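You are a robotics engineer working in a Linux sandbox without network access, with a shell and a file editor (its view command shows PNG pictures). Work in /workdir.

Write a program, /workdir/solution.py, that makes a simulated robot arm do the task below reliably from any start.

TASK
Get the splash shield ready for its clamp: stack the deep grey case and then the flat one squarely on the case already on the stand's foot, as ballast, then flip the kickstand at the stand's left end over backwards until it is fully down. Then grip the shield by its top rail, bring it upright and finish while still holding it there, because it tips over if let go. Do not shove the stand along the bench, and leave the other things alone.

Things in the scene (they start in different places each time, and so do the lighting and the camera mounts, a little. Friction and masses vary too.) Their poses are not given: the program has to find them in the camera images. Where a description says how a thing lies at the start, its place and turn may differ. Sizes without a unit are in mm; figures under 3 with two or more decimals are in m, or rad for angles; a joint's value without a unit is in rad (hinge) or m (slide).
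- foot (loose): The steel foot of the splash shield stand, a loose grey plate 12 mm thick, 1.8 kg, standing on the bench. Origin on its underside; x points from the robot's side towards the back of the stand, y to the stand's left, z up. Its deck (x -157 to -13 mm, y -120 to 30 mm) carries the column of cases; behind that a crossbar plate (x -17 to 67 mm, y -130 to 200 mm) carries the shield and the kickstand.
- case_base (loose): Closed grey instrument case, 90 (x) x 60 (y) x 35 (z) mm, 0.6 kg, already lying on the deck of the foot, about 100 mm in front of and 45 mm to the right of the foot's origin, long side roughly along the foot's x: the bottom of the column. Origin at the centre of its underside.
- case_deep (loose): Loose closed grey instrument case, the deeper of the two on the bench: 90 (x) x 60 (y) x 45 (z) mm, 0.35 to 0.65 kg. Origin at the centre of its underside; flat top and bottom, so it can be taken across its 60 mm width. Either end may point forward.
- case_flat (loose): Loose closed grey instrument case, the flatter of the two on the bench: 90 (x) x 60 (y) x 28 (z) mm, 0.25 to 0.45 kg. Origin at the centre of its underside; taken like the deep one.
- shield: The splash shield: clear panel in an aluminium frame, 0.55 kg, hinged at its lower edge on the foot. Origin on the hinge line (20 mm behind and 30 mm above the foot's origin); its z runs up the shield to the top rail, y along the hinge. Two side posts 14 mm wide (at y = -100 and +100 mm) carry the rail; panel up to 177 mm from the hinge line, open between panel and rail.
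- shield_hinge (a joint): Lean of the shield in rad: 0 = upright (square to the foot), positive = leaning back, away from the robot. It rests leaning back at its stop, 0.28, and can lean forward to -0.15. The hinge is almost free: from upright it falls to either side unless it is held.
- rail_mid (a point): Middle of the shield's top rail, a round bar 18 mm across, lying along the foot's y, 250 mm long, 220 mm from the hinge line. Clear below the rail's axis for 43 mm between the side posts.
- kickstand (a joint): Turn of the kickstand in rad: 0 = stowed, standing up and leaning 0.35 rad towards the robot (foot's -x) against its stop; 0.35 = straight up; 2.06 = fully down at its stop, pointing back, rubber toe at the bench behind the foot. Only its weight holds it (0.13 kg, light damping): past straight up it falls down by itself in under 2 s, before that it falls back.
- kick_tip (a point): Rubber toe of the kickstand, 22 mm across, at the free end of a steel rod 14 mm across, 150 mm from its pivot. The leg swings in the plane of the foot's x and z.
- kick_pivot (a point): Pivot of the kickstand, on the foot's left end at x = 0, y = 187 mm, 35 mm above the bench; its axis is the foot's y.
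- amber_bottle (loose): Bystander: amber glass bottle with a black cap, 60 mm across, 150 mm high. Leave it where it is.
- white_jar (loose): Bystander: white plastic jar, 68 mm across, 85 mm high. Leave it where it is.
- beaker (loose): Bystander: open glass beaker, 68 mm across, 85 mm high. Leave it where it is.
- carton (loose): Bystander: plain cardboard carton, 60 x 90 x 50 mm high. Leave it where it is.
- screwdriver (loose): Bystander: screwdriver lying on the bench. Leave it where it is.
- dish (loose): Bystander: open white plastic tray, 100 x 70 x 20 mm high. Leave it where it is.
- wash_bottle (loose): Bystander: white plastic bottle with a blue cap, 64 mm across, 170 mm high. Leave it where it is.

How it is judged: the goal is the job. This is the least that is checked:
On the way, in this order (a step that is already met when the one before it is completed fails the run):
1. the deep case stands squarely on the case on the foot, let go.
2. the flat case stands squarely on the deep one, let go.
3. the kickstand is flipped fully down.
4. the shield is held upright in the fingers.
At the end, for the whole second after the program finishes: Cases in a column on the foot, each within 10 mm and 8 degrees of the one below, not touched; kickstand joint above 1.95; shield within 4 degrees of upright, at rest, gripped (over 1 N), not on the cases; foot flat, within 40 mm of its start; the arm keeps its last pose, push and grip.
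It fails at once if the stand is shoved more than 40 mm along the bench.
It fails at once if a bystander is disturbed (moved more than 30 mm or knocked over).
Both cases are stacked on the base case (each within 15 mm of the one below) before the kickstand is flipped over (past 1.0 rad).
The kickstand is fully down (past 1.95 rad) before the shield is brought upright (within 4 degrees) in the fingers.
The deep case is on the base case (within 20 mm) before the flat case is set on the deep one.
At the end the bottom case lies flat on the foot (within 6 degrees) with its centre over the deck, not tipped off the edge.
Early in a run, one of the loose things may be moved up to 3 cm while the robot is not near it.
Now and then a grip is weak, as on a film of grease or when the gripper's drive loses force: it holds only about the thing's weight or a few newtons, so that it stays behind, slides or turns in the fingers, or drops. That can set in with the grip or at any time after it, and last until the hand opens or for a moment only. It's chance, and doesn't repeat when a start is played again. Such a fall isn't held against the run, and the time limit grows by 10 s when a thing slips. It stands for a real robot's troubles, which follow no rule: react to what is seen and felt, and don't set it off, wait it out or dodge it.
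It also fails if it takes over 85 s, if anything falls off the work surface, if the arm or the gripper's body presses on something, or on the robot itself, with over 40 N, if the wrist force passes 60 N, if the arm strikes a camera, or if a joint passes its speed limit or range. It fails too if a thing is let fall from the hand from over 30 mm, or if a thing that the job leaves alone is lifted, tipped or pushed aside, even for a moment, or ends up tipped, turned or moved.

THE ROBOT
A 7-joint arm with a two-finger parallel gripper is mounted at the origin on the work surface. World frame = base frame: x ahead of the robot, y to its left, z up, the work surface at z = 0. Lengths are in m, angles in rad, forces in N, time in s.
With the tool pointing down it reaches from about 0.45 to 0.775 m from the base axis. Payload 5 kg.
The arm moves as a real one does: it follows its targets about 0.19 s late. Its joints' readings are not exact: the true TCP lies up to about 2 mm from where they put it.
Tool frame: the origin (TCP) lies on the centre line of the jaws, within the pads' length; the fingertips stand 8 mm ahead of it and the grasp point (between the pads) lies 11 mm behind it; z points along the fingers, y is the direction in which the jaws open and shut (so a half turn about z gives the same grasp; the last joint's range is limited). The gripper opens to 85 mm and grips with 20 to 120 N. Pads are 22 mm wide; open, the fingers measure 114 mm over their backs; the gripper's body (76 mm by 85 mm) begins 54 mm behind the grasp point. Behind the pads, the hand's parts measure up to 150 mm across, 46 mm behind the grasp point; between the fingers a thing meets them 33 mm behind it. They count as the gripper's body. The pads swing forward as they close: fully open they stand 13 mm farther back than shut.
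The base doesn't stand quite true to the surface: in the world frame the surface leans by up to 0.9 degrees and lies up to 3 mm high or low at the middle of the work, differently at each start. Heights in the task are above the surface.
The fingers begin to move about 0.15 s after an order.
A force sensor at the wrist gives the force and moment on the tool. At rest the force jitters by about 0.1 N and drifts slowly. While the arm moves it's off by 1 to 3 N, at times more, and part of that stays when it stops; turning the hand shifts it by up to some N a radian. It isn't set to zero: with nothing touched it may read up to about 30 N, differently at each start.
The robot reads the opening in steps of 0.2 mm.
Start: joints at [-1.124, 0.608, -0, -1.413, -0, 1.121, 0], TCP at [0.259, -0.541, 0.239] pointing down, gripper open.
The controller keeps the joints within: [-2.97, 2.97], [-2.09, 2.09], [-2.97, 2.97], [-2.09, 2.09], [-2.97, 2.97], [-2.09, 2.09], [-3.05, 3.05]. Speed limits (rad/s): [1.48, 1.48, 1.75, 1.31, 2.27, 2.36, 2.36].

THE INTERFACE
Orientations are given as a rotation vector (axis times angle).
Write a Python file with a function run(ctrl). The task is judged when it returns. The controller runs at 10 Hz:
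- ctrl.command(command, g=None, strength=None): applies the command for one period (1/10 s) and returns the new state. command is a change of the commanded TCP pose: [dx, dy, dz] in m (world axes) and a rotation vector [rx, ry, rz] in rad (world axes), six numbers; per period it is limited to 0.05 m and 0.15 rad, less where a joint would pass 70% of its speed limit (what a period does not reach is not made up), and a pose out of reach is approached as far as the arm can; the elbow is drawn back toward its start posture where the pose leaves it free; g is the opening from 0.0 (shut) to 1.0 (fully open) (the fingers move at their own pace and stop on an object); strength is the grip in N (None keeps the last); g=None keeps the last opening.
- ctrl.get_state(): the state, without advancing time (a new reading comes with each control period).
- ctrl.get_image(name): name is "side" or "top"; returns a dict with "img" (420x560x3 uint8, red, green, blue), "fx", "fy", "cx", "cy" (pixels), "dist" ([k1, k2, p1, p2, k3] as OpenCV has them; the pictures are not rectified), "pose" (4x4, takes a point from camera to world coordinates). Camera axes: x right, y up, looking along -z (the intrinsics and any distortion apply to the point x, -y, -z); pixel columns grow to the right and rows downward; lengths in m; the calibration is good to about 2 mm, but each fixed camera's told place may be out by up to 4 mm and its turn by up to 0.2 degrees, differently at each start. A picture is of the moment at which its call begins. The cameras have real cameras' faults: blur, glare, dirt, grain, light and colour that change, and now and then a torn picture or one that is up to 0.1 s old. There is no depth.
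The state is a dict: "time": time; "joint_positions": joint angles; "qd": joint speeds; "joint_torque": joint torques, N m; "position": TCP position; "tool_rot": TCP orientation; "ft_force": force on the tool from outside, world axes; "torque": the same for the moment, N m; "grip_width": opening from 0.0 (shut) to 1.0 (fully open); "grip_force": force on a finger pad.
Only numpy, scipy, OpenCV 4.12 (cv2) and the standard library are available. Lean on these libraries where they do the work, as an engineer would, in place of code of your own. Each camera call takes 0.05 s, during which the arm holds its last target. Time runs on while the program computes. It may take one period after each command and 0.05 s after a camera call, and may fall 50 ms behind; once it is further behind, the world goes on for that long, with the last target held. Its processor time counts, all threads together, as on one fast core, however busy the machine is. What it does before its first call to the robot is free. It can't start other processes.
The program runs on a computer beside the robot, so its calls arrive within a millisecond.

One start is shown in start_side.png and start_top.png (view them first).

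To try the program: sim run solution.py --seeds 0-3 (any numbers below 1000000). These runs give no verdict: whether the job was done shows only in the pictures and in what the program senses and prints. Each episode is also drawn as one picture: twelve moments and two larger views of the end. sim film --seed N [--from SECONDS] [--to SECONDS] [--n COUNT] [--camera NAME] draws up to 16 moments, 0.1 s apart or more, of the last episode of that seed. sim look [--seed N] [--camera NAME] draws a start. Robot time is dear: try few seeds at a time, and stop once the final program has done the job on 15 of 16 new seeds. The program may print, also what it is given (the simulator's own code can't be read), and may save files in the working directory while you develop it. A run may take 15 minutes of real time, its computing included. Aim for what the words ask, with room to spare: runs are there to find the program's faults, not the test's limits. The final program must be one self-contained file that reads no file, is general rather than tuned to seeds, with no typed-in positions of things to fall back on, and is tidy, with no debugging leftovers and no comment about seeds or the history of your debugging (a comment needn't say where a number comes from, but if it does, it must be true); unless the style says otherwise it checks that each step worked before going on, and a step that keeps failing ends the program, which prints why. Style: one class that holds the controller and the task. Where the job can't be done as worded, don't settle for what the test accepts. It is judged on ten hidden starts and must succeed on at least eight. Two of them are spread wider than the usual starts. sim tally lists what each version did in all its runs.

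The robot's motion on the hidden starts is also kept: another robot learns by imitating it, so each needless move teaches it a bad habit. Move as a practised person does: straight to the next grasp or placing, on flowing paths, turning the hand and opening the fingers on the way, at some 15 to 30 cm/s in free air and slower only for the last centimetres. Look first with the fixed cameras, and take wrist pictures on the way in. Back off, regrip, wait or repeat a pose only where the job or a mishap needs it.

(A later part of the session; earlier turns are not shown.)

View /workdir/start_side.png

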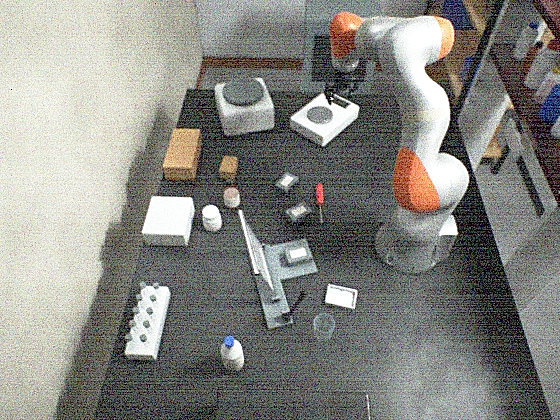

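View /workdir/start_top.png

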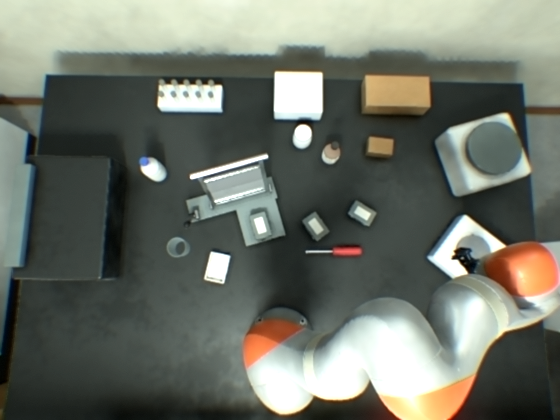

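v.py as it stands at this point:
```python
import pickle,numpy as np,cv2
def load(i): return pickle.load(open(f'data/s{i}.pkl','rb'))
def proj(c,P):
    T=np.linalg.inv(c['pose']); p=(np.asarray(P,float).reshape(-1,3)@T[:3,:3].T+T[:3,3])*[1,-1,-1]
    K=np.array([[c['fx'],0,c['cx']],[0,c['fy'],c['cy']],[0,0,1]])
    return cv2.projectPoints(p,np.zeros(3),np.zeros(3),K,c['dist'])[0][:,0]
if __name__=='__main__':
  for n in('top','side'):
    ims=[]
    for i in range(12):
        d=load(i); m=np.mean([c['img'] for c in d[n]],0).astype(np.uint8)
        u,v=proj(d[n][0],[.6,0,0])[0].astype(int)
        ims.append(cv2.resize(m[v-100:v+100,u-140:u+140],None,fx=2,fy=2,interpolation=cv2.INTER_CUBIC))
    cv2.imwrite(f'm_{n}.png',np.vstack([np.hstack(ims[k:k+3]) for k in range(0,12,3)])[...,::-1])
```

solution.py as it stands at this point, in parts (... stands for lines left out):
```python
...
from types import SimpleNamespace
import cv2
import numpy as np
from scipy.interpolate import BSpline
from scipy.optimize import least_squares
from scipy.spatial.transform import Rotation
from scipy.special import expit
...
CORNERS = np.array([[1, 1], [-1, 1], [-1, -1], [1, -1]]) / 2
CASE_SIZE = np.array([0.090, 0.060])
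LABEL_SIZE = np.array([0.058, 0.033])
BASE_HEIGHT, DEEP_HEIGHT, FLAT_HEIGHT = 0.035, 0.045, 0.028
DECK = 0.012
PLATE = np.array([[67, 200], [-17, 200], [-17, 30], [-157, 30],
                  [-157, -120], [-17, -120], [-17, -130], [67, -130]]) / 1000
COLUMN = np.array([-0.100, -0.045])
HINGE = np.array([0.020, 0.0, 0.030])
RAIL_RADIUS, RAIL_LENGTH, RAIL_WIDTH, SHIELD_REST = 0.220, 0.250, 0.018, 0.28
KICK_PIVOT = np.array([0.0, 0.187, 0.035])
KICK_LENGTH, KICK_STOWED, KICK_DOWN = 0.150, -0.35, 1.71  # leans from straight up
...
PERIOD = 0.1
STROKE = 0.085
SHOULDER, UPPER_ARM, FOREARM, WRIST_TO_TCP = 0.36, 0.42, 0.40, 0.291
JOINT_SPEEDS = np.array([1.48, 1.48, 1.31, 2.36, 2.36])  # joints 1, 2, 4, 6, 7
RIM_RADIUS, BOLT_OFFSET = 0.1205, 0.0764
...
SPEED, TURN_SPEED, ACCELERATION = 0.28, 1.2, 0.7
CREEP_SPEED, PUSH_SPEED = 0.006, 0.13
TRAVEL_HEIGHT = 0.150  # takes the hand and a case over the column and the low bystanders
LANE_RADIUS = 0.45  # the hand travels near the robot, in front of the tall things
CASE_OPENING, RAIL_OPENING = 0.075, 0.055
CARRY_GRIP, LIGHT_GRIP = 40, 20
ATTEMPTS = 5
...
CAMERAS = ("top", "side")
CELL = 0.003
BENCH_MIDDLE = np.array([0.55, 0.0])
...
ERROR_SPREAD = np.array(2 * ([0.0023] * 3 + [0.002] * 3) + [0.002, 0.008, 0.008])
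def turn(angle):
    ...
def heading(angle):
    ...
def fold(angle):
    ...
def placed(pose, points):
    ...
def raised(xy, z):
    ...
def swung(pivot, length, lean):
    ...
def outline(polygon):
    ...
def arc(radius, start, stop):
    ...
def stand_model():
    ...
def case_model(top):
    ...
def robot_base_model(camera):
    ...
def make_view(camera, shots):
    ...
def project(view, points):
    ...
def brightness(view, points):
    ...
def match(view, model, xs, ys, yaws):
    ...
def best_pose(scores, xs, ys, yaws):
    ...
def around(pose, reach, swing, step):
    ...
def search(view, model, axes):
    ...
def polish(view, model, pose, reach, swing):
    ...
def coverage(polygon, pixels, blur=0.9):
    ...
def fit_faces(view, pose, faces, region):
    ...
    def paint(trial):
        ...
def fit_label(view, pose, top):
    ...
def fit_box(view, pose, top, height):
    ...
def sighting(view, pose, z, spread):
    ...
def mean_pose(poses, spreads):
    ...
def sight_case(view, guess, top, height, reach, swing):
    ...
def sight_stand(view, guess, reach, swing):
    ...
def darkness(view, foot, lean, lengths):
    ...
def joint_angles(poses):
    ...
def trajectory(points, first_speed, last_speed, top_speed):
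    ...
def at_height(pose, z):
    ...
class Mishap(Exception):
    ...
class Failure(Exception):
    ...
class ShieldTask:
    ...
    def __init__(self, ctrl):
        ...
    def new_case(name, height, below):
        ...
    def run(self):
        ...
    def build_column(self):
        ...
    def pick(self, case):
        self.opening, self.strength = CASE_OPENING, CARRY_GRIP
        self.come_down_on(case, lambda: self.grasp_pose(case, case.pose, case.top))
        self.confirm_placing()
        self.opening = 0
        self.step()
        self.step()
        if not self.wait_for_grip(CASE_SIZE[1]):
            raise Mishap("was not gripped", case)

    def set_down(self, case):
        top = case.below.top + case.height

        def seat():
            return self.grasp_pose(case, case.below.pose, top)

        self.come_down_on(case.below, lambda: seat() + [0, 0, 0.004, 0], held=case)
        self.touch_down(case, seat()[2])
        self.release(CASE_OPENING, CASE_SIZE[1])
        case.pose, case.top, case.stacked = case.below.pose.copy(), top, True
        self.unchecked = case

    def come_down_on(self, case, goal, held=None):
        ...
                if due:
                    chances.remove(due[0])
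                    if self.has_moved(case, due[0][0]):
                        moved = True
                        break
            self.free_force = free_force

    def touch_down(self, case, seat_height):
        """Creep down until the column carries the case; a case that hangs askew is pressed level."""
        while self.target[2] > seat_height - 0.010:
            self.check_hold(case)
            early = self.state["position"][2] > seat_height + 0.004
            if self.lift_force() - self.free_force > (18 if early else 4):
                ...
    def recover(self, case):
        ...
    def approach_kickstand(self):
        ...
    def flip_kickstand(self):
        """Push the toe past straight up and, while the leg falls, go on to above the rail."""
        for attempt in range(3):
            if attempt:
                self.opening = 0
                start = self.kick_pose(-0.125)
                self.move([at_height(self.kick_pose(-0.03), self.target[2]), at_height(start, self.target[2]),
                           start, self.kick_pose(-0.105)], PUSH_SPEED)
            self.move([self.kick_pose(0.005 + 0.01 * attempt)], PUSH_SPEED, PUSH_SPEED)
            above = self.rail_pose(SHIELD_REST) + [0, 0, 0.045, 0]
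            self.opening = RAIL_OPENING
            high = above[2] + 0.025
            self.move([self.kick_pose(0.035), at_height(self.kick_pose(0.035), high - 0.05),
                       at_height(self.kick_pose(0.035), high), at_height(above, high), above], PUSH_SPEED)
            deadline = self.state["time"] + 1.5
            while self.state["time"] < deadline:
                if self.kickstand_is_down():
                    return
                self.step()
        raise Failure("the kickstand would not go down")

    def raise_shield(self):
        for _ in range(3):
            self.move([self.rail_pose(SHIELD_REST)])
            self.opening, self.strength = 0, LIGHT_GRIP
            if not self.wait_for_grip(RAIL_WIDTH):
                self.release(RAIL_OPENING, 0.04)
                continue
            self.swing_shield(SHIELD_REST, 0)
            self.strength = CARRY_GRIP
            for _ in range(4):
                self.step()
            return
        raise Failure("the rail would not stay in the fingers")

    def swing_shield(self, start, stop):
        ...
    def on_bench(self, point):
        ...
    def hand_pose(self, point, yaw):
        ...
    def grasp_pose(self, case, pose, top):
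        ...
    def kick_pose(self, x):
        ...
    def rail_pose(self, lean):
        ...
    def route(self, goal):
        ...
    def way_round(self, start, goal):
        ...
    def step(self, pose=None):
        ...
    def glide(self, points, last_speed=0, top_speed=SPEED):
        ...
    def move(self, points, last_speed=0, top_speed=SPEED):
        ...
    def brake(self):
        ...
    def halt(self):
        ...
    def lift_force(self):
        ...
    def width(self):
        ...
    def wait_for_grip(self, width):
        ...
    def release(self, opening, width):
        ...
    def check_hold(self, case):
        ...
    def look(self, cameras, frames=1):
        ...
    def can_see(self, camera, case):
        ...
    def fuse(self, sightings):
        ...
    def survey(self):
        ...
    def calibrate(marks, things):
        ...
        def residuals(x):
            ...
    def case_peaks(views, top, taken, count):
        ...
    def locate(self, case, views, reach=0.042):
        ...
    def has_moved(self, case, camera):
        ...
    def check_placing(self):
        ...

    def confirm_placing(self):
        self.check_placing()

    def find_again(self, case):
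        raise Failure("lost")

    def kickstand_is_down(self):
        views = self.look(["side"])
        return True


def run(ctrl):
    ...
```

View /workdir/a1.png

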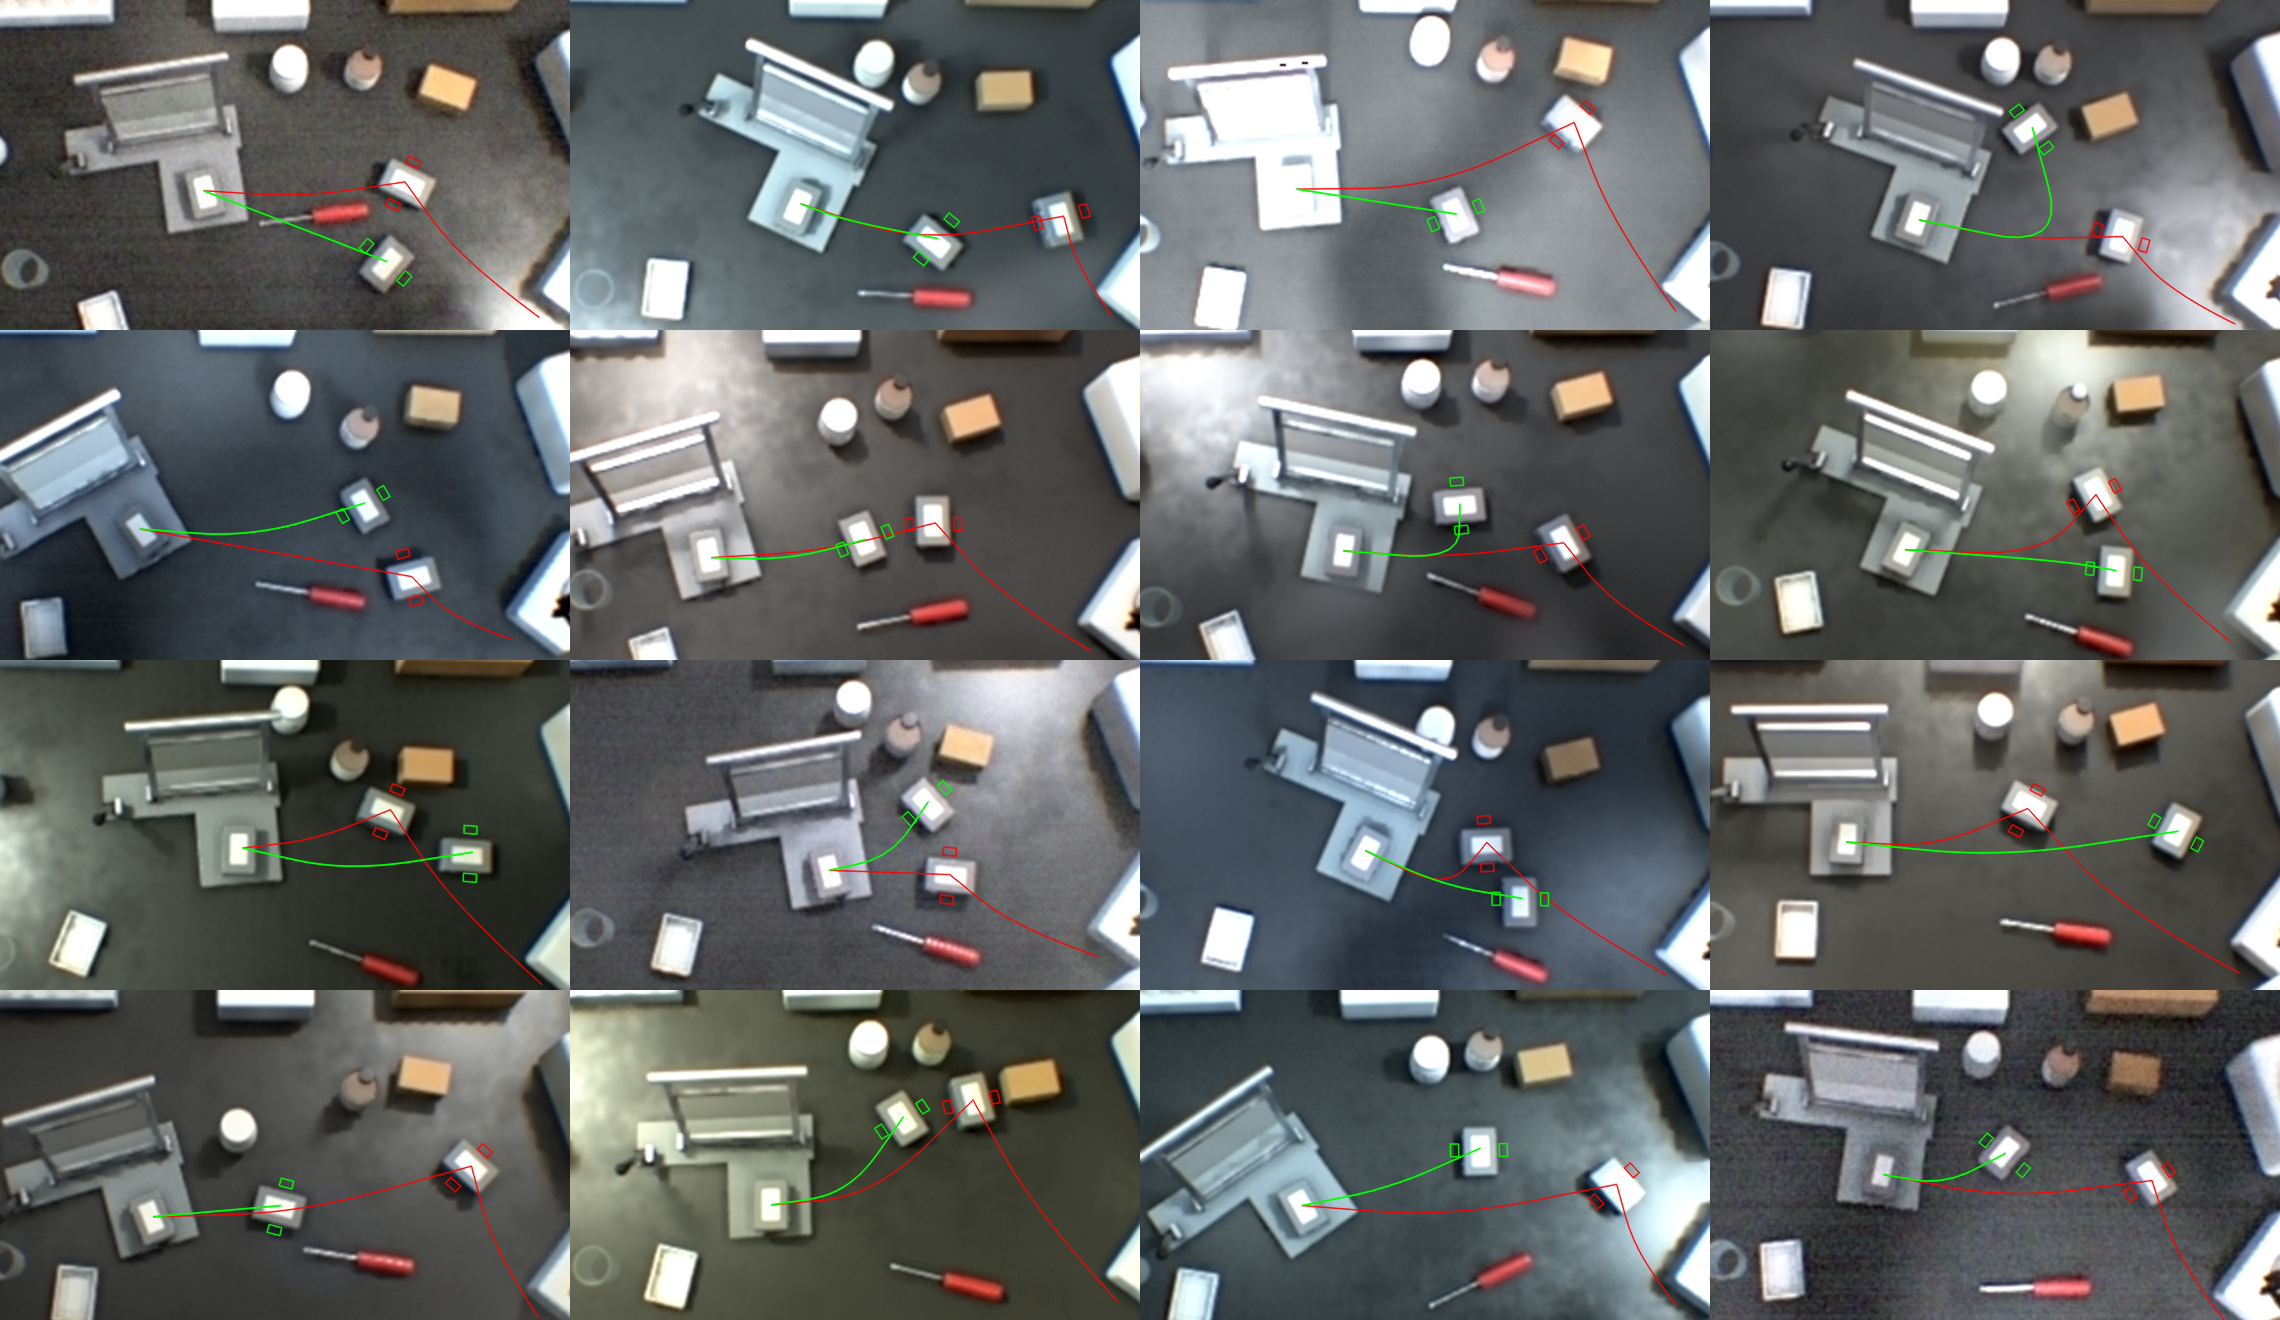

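```bash
cd /workdir; cat > t7.py <<'E'
from solution import *; import solution as S; from v import load; import sys
np.set_printoptions(precision=1,suppress=True,linewidth=200)
class C:
    def __init__(s,d): s.d=d; s.k={'top':0,'side':0}
    def get_state(s): return s.d['s']
    def get_image(s,n): s.k[n]+=1; return s.d[n][(s.k[n]-1)%4]
for nm in('fit_box','fit_label','search','polish'):
    def w(f,nm=nm):
        def g(v,*a):
            r=f(v,*a); print('  ',nm,v.camera,r[0]*[1e3,1e3,57.3],*['%.2f'%x for x in r[1:]]); return r
        return g
    setattr(S,nm,w(getattr(S,nm)))
for i in sys.argv[1:]:
    print(i); ShieldTask(C(load(int(i)))).survey()
E
python3 t7.py 37 38
mkdir -p logs
cat > dev.py <<'E'
import numpy as np, pickle, time, traceback, types
S=types.ModuleType('S'); exec(compile(open('/workdir/solution.py').read(),'solution.py','exec'),S.__dict__)
np.set_printoptions(precision=1,suppress=True,linewidth=200)
HOOK=None
def run(ctrl):
    S.cv2.setNumThreads(1)
    log=[];imgs=[];ph=['']
    class P:
        def get_state(s): return ctrl.get_state()
        def get_image(s,n):
            t=ctrl.get_state()['time']; r=ctrl.get_image(n); imgs.append((t,n,ph[-1],r)); return r
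        def command(s,c,g=None,strength=None):
            r=ctrl.command(c,g=g,strength=strength); log.append((ph[-1],T.target+[*c[:3],c[5]],g,strength,r))
            if HOOK: HOOK(T,ph,r)
            return r
    T=S.ShieldTask(P())
    def wrap(n):
        f=getattr(T,n)
        def g(*a,**k):
            ph.append(n)
            try: r=f(*a,**k)
            finally: ph.pop()
            t=ctrl.get_state()['time']
            if n=='touch_down': print('%.1f touch %s dz %.1f F %.1f'%(t,a[0].name,(T.state['position'][2]-a[1])*1e3,max(l[4]['ft_force'][2] for l in log[-4:])-T.free_force))
            elif n=='locate':
                c=a[0]; print('%.1f %s %s'%(t,ph[-1],c.name),[v.camera for v in a[1]],None if r is None else np.r_[(r-c.pose)[:2]*1e3,57.3*S.fold(r[2]-c.pose[2])])
            elif n in('wait_for_grip','kickstand_is_down'): print('%.1f'%t,n,r,'w %.1f f %.1f'%(T.width()*1e3,T.state['grip_force']))
            return r
        setattr(T,n,g)
    for n in 'survey pick set_down touch_down release recover approach_kickstand flip_kickstand raise_shield swing_shield locate has_moved check_placing wait_for_grip kickstand_is_down find_again'.split():
        if hasattr(T,n): wrap(n)
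    try:
        T.run(); print('DONE %.1f w %.1f f %.1f'%(T.state['time'],T.width()*1e3,T.state['grip_force']))
        ph.append('end')
        for n in S.CAMERAS: T.ctrl.get_image(n)
    except S.Failure as e: print('FAIL',e)
    finally:
        f='/workdir/logs/%d.pkl'%time.time_ns()
        pickle.dump(dict(log=log,imgs=imgs,foot=T.foot,errors=T.errors,cases=[c.pose for c in(T.base,T.deep,T.flat)]),open(f,'wb')); print('FILE',f)
E
cat > go.sh <<'E'
sim run ${2:-dev.py} --seeds $1 | awk '/^seed/{s=$2; sub(":","",s)} /FILE/{system("mv "$2" logs/s"s".pkl"); next} /printed:/{next} {print}'
E
cat > show.py <<'E'
import pickle,sys,numpy as np
np.set_printoptions(precision=1,suppress=True,linewidth=200)
d=pickle.load(open(f'logs/s{sys.argv[1]}.pkl','rb')); f0=d['log'][0][4]['ft_force']
a,b=map(float,sys.argv[2:4]) if len(sys.argv)>2 else (0,99)
for ph,t,g,st,s in d['log']:
    if a<=s['time']<=b: print('%.2f %-12s'%(s['time'],ph[:12]),t*[1e3,1e3,1e3,57.3],(s['position']-t[:3])*1e3,'F',s['ft_force']-f0,'w%.1f f%.1f/%d'%(s['grip_width']*85,s['grip_force'],st))
E
sh go.sh 33; python3 show.py 33
```

```text
37
   search top [513. 243.  30.] 1.03
   search top [513. 243.  30.] 1.03
   polish top [512.4 244.4  31. ] 6.07
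   search side [513. 246.  30.] 0.90
   polish side [513.2 245.6  30.9] 5.78
   search top [435.2 146.   21. ] 0.54
   fit_box top [433.4 145.   27.9] 0.77 42.97
   fit_box top [448.6 153.2  24.2] 0.69 31.45
   fit_label top [441.  137.6  26. ] 0.75 48.01
   search side [447.2 155.   21. ] 0.79
   fit_box side [448.9 154.4  25.9] 0.75 9.95
   fit_label side [449.4 154.4  25.2] 0.90 100.62
   search top [ 559. -287.  108.] 0.98
   fit_box top [ 559.  -288.   107.3] 0.98 136.73
   fit_label top [ 560.1 -288.9  107.7] 0.83 46.51
   search side [ 559. -290.  108.] 1.01
   fit_box side [ 561.2 -292.2  107.5] 0.95 100.03
   fit_label side [ 560.8 -291.7  107.6] 0.88 121.41
   search top [ 553. -458.   50.] 0.98
   fit_box top [ 553.5 -458.7   54.6] 0.98 128.77
   fit_label top [ 553.7 -460.1   54.6] 0.86 61.19
   search side [ 553. -464.   50.] 0.95
   fit_box side [ 554.3 -465.1   54.8] 0.94 95.13
   fit_label side [ 554.  -465.1   56.3] 0.88 124.63
   search top [ 550. -452.   50.] 0.99
   fit_box top [ 549.7 -452.1   54.6] 0.98 124.04
   fit_label top [ 550.1 -454.1   54.5] 0.88 62.64
   search side [ 553. -446.   50.] 0.95
   fit_box side [ 552.8 -445.4   55.1] 0.93 88.49
   fit_label side [ 552.6 -446.4   56.5] 0.89 125.39
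   search top [ 562. -293.  108.] 0.94
   fit_box top [ 563.1 -292.   107.2] 0.98 135.16
   fit_label top [ 563.7 -293.   107.7] 0.81 45.19
   search side [ 562. -305.  108.] 1.01
   fit_box side [ 562.9 -308.2  107.3] 0.91 88.59
   fit_label side [ 562.3 -308.2  107.6] 0.88 122.29
   polish top [ 1.2 -0.9  0. ] 4.68
   polish side [3.  0.3 0. ] 5.49
38
   search top [552.  -9.   6.] 1.06
   search top [552.  -9.   6.] 1.06
   polish top [551.2  -9.8   6. ] 6.01
   search side [549.  -6.   6.] 0.82
   polish side [549.   -7.6   5.9] 4.65
   search top [461.3 -69.8   5.9] 0.62
   fit_box top [459.5 -67.4   5.1] 0.91 1.26
   fit_label top [461.2 -69.    5.6] 0.98 106.76
   search side [443.3 -51.8   5.9] 0.58
   fit_box side [450.2 -65.7   2.3] 0.80 67.26
   fit_box side [455.7 -62.9   6.4] 0.86 -11.83
   fit_label side [444.7 -53.1  -2.8] 0.85 51.78
   search top [ 544. -257.   24.] 1.02
   fit_box top [ 541.9 -254.9   26.6] 0.98 89.45
   fit_label top [ 543.9 -255.9   27.1] 0.95 77.61
   search side [ 544. -242.   24.] 0.91
   fit_box side [ 542.1 -241.    27.1] 0.95 105.42
   fit_label side [ 541.9 -241.4   27.5] 0.70 39.32
   search top [ 520. -431.   34.] 1.00
   fit_box top [ 517.9 -429.3   29.4] 0.97 109.56
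   fit_label top [ 518.8 -431.9   29.6] 0.93 69.59
   search side [ 514. -443.   24.] 0.88
   fit_box side [ 512.3 -441.5   29.1] 0.96 127.68
   fit_label side [ 510.6 -439.3   30. ] 0.68 51.05
   search top [ 517. -425.   34.] 0.99
   fit_box top [ 514.6 -424.2   29.3] 0.97 105.27
   fit_label top [ 515.4 -426.3   29.6] 0.94 70.47
   search side [ 511. -425.   24.] 0.89
   fit_box side [ 511.4 -423.5   29.2] 0.96 128.76
   fit_label side [ 509.8 -421.3   30.1] 0.73 52.01
   search top [ 547. -260.   24.] 1.04
   fit_box top [ 545.2 -258.    26.6] 0.98 98.28
   fit_label top [ 547.6 -259.5   27.1] 0.94 77.05
   search side [ 544. -257.   24.] 0.92
   fit_box side [ 543.7 -256.1   27.2] 0.95 113.61
   fit_label side [ 542.6 -256.1   27.8] 0.73 38.32
   polish top [2.4 1.8 0. ] 5.54
   polish side [0.  7.5 0. ] 5.22
seed 33: ran (10.46 s, 0.71 s of it while the program computed)
  peaks (forces smoothed over 0.04 s; joint_speed as a share of its limit): {'wrist_N': 39.11, 'joint_speed': 0.5}
    1.3 has_moved deep ['top'] [-0.  0. -0.]
    1.4 has_moved deep ['side'] [-0.  -0.1  0.1]
    2.1 has_moved deep ['top'] [ 0.2 -0.1 -0.3]
    2.2 has_moved deep ['side'] [ 0.  -0.5 -0.2]
    3.3 wait_for_grip True w 59.2 f 38.6
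    5.3 has_moved base ['top'] [ 0.1 -0.  -0. ]
    5.4 has_moved base ['side'] [-0.  -0.   0.4]
    6.0 has_moved base ['side'] [-0.1 -0.   0.2]
    7.6 touch deep dz -2.1 F 27.6
    8.9 check_placing deep ['side'] [-15.9  -4.   -1. ]
    9.1 check_placing deep ['side'] [-15.9  -3.6  -1.1]
    8.9 s: the deep case does not stand squarely
    FAIL lost
seed 33 drawn, picture: /workdir/pics/film_50_33.png
1 run
1.11 pick         [ 261.5 -539.   238.   -65. ] [-2.1 -1.9  1.3] F [0. 0. 0.] w85.0 f0.0/40
1.21 pick         [ 267.9 -533.2  234.1  -66.6] [-7.4 -6.7  4.4] F [-0.5 -0.5  0.3] w79.4 f0.0/40
1.36 pick         [ 278.8 -523.5  227.6  -69.3] [-12.8 -11.5   7.6] F [-0.4 -0.6  0.8] w75.0 f0.0/40
1.51 pick         [ 294.2 -510.2  218.5  -73.2] [-18.9 -16.6  11.2] F [-0.7 -0.6  0.7] w75.0 f0.0/40
1.61 pick         [ 312.8 -494.8  207.6  -77.9] [-27.4 -23.4  16.1] F [-1.   0.1  0.4] w75.0 f0.0/40
1.71 pick         [ 331.9 -480.1  196.6  -82.7] [-31.6 -26.   18.5] F [ 0.1  1.2 -0. ] w75.0 f0.0/40
1.81 pick         [ 351.7 -466.4  185.4  -87.7] [-33.9 -25.9  19.6] F [ 0.3 -0.  -0.1] w75.0 f0.0/40
1.91 pick         [ 372.4 -454.5  174.1  -92.9] [-35.8 -24.   20.2] F [ 0.2 -0.1 -1. ] w75.0 f0.0/40
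2.01 pick         [ 390.8 -446.7  163.   -97.5] [-34.5 -19.1  20.3] F [-0.1  0.5 -0.1] w75.0 f0.0/40
2.16 pick         [ 404.3 -441.1  148.1 -100.9] [-22.9 -10.9  20.2] F [0.6 0.4 0.3] w75.0 f0.0/40
2.31 pick         [ 413.5 -437.3  128.6 -103.2] [-15.6  -6.9  25. ] F [0.8 0.7 1.8] w75.0 f0.0/40
2.41 pick         [ 418.3 -435.3  103.5 -104.4] [-11.8  -5.5  36.8] F [ 0.6 -0.3  1.3] w75.0 f0.0/40
2.51 pick         [ 418.8 -435.1   76.7 -104.6] [-5.5 -2.9 44. ] F [2.  0.7 1.7] w75.0 f0.0/40
2.61 pick         [ 418.8 -435.1   54.1 -104.6] [-1.9 -1.4 43.1] F [0.5 0.7 0.7] w75.0 f0.0/40
2.71 pick         [ 418.8 -435.1   38.  -104.6] [-0.6 -0.8 35.8] F [ 0.9  0.1 -0.8] w75.0 f0.0/40
2.81 pick         [ 418.8 -435.1   28.3 -104.6] [-0.1 -0.4 25.8] F [ 0.7 -0.2 -1.2] w75.0 f0.0/40
2.91 pick         [ 418.8 -435.1   25.1 -104.6] [-0.1 -0.1 14.6] F [ 1.1  0.8 -0.8] w75.0 f0.0/40
3.01 pick         [ 418.8 -435.1   25.1 -104.6] [-0.1 -0.   6.2] F [ 0.6  0.5 -1.1] w75.0 f0.0/40
3.11 pick         [ 418.8 -435.1   25.1 -104.6] [-0.1  0.1  2.3] F [ 0.4  0.3 -0.2] w69.2 f0.0/40
3.21 wait_for_gri [ 418.8 -435.1   25.1 -104.6] [ 0.1 -0.2  1.3] F [-3.3  5.2 28.2] w59.2 f37.6/40
3.31 wait_for_gri [ 418.8 -435.1   25.1 -104.6] [ 0.2 -0.2  1.2] F [-5.7  7.9 38.6] w59.2 f38.6/40
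3.41 set_down     [ 418.8 -435.1   28.4 -104.6] [ 0.3 -0.3 -2.1] F [-2.5  4.5 26.4] w59.2 f37.3/40
3.51 set_down     [ 418.8 -435.1   38.5 -104.6] [ -0.    0.  -11.1] F [ 0.5 -0.1 -7.4] w59.1 f44.1/40
3.61 set_down     [ 418.8 -435.1   55.2 -104.6] [ -0.2   0.2 -22.1] F [ 0.2  0.5 -6.9] w59.1 f44.1/40
3.71 set_down     [ 418.8 -435.1   77.8 -104.6] [ -0.2   0.2 -33. ] F [ 0.7  0.3 -7.2] w59.1 f44.1/40
3.81 set_down     [ 418.8 -434.6   96.8 -104.5] [ -0.   -0.5 -34.7] F [ 0.4  0.2 -5.4] w59.1 f44.1/40
3.91 set_down     [ 418.8 -429.   111.8 -103.4] [  0.2  -5.6 -31.1] F [ 1.  -0.5 -5. ] w59.1 f44.1/40
4.01 set_down     [ 418.7 -416.6  125.  -100.9] [  0.2 -15.  -27.1] F [ 0.7 -1.  -5.3] w59.1 f44.1/40
4.11 set_down     [ 418.5 -395.4  136.1  -96.7] [  0.4 -28.1 -23.2] F [ 0.8 -2.3 -5.2] w59.1 f44.1/40
4.21 set_down     [ 418.2 -369.4  143.3  -91.5] [  0.6 -39.1 -17.6] F [ 0.5 -1.6 -5.4] w59.1 f44.2/40
4.31 set_down     [ 418.  -342.8  147.4  -86.2] [  0.9 -44.9 -11.8] F [ 0.8 -0.4 -4.5] w59.1 f44.2/40
4.41 set_down     [ 417.7 -315.9  149.4  -80.9] [  1.2 -47.4  -7. ] F [-0.5 -0.3 -4.5] w59.1 f44.2/40
4.51 set_down     [ 417.5 -288.9  150.   -75.5] [  1.3 -48.3  -3.6] F [ 0.5  0.3 -4.3] w59.1 f44.2/40
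4.61 set_down     [ 417.4 -262.   150.   -70.1] [  1.2 -48.7  -1.5] F [-0.4 -0.1 -3.8] w59.1 f44.2/40
4.71 set_down     [ 417.6 -235.   150.   -64.8] [  0.9 -48.8  -0.6] F [ 0.2  0.9 -5.6] w59.1 f44.2/40
4.81 set_down     [ 418.2 -208.1  150.   -59.4] [  0.4 -48.8  -0.3] F [ 0.   1.1 -5.2] w59.1 f44.2/40
4.91 set_down     [ 419.  -181.1  150.   -54. ] [ -0.2 -48.7  -0.1] F [-0.6  0.5 -5.5] w59.1 f44.2/40
5.01 set_down     [ 420.3 -154.2  150.   -48.7] [ -0.8 -48.7  -0.1] F [-0.  -0.5 -5.1] w59.1 f44.2/40
5.11 set_down     [ 421.8 -127.3  150.   -43.3] [ -1.4 -48.8  -0.1] F [ 0.8  0.7 -6.4] w59.1 f44.2/40
5.21 set_down     [ 423.7 -100.3  150.   -38. ] [ -2.  -48.7  -0.1] F [ 0.8  0.5 -6.4] w59.1 f44.2/40
5.36 set_down     [425.9 -73.5 150.  -32.6] [ -2.3 -40.1  -0.1] F [-0.2 -0.4 -6.1] w59.1 f44.2/40
5.51 set_down     [428.5 -46.6 150.  -27.3] [ -2.9 -37.9  -0.1] F [-0.6 -1.2 -5. ] w59.1 f44.2/40
5.61 set_down     [431.3 -19.8 150.  -21.9] [ -3.9 -44.5  -0.1] F [ 0.1 -1.  -5.7] w59.1 f44.2/40
5.71 set_down     [434.5   7.  150.  -16.6] [ -4.6 -47.3  -0.1] F [ 0.3 -0.4 -5.2] w59.1 f44.2/40
5.81 set_down     [437.9  33.7 149.7 -11.3] [ -5.  -48.3   0.1] F [ 0.2  0.1 -5.2] w59.1 f44.2/40
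5.91 set_down     [441.2  60.5 148.7  -6. ] [ -5.1 -48.8   1. ] F [ 0.2 -1.3 -5.4] w59.1 f44.2/40
6.06 set_down     [444.6  87.2 146.6  -0.7] [ -4.4 -40.2   2.2] F [-1.  -0.5 -5.4] w59.1 f44.2/40
6.16 set_down     [447.9 113.6 142.8   4.6] [ -5.  -45.1   4.8] F [ 0.3 -1.3 -5.7] w59.1 f44.2/40
6.26 set_down     [450.7 135.7 136.7   9. ] [ -4.7 -43.2   8.2] F [-0.1 -0.4 -5. ] w59.1 f44.2/20
6.36 set_down     [452.5 149.9 128.8  11.8] [ -3.6 -34.2  11.7] F [-0.4  0.6 -5.5] w59.1 f44.2/20
6.46 set_down     [453.3 156.  120.   13. ] [ -2.1 -21.5  14.3] F [-0.   1.3 -4.2] w59.1 f44.2/20
6.56 set_down     [453.3 156.5 107.8  13.2] [-0.9 -9.9 18.5] F [ 0.1  2.4 -5. ] w59.1 f44.2/20
6.66 set_down     [453.3 156.5  91.5  13.2] [-0.3 -3.8 24.6] F [-0.   1.1 -4.8] w59.1 f44.2/20
6.76 set_down     [453.3 156.5  80.9  13.2] [-0.  -1.4 22.3] F [ 0.5  0.2 -6. ] w59.1 f44.2/20
6.86 set_down     [453.3 156.5  77.   13.2] [-0.1 -0.5 14.2] F [-0.2  0.4 -7.1] w59.1 f44.2/20
6.96 touch_down   [453.3 156.5  75.2  13.2] [-0.2 -0.2  7.8] F [ 0.4  0.  -6.9] w59.1 f44.2/20
7.06 touch_down   [453.3 156.5  73.4  13.2] [-0.2 -0.1  4.9] F [ 0.2 -0.1 -6.1] w59.1 f44.2/20
7.16 touch_down   [453.3 156.5  71.6  13.2] [-0.2 -0.   3.8] F [ 0.3 -0.1 -5.6] w59.1 f44.2/20
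7.26 touch_down   [453.3 156.5  71.   13.2] [-0.2 -0.   2.3] F [ 0.3 -0.  -5.8] w59.1 f44.2/20
7.36 touch_down   [453.3 156.5  70.4  13.2] [-0.2 -0.   1.5] F [ 0.4 -0.1 -4.2] w59.1 f44.2/20
7.46 touch_down   [453.3 156.5  69.8  13.2] [0.1 0.1 1.4] F [2.  0.2 7.5] w59.1 f45.4/20
7.56 touch_down   [453.3 156.5  71.4  13.2] [ 0.3  0.1 -0.6] F [-0.5 -1.1 22.6] w59.1 f47.0/20
7.66 release      [453.3 156.5  71.4  13.2] [ 0.2  0.1 -0.4] F [ 0.7 -0.2  8.6] w59.1 f45.5/20
7.76 release      [453.3 156.5  71.4  13.2] [-0.  -0.  -0.2] F [ 0.4 -0.1 -0.3] w64.8 f0.0/20
7.86 release      [453.3 156.5  71.4  13.2] [-0.  -0.  -0.1] F [ 0.3 -0.1 -0.1] w75.0 f0.0/20
7.96 pick         [453.3 156.5  74.8  13.2] [-0.1 -0.  -3.2] F [-0.  -0.1 -0.8] w75.0 f0.0/40
8.06 pick         [453.3 156.5  84.8  13.2] [ -0.1  -0.  -11.2] F [ 0.4 -0.  -1.4] w75.0 f0.0/40
8.16 pick         [453.3 156.5 101.4  13.2] [ -0.1  -0.1 -21.7] F [ 0.1  0.1 -1.4] w75.0 f0.0/40
8.26 pick         [453.3 156.3 117.   13.1] [  0.1   0.1 -26.1] F [-0.1  0.2 -1.3] w75.0 f0.0/40
8.36 pick         [453.1 151.4 128.6  12.7] [  0.4   4.7 -23.8] F [0.5 0.8 0.4] w75.0 f0.0/40
8.46 pick         [452.5 139.  138.4  11.5] [  1.   14.3 -20.4] F [0.6 1.6 0.1] w75.0 f0.0/40
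8.56 pick         [451.5 117.9 145.5   9.6] [  1.6  27.5 -16.2] F [0.3 2.2 0.5] w75.0 f0.0/40
8.66 pick         [450.2  91.2 149.1   7.1] [  2.4  39.5 -10.8] F [1.1 1.6 0.2] w75.0 f0.0/40
8.76 pick         [448.9  64.  150.    4.5] [ 2.9 45.5 -5.6] F [0.5 1.3 0.7] w75.0 f0.0/40
8.86 pick         [447.6  36.9 150.    2. ] [ 3.2 47.8 -2.3] F [ 0.3  0.5 -0.3] w75.0 f0.0/40
9.16 recover      [446.9  23.3 150.    0.7] [ 1.  16.1 -0.1] F [-0.1  0.6  0.5] w75.0 f0.0/40
```

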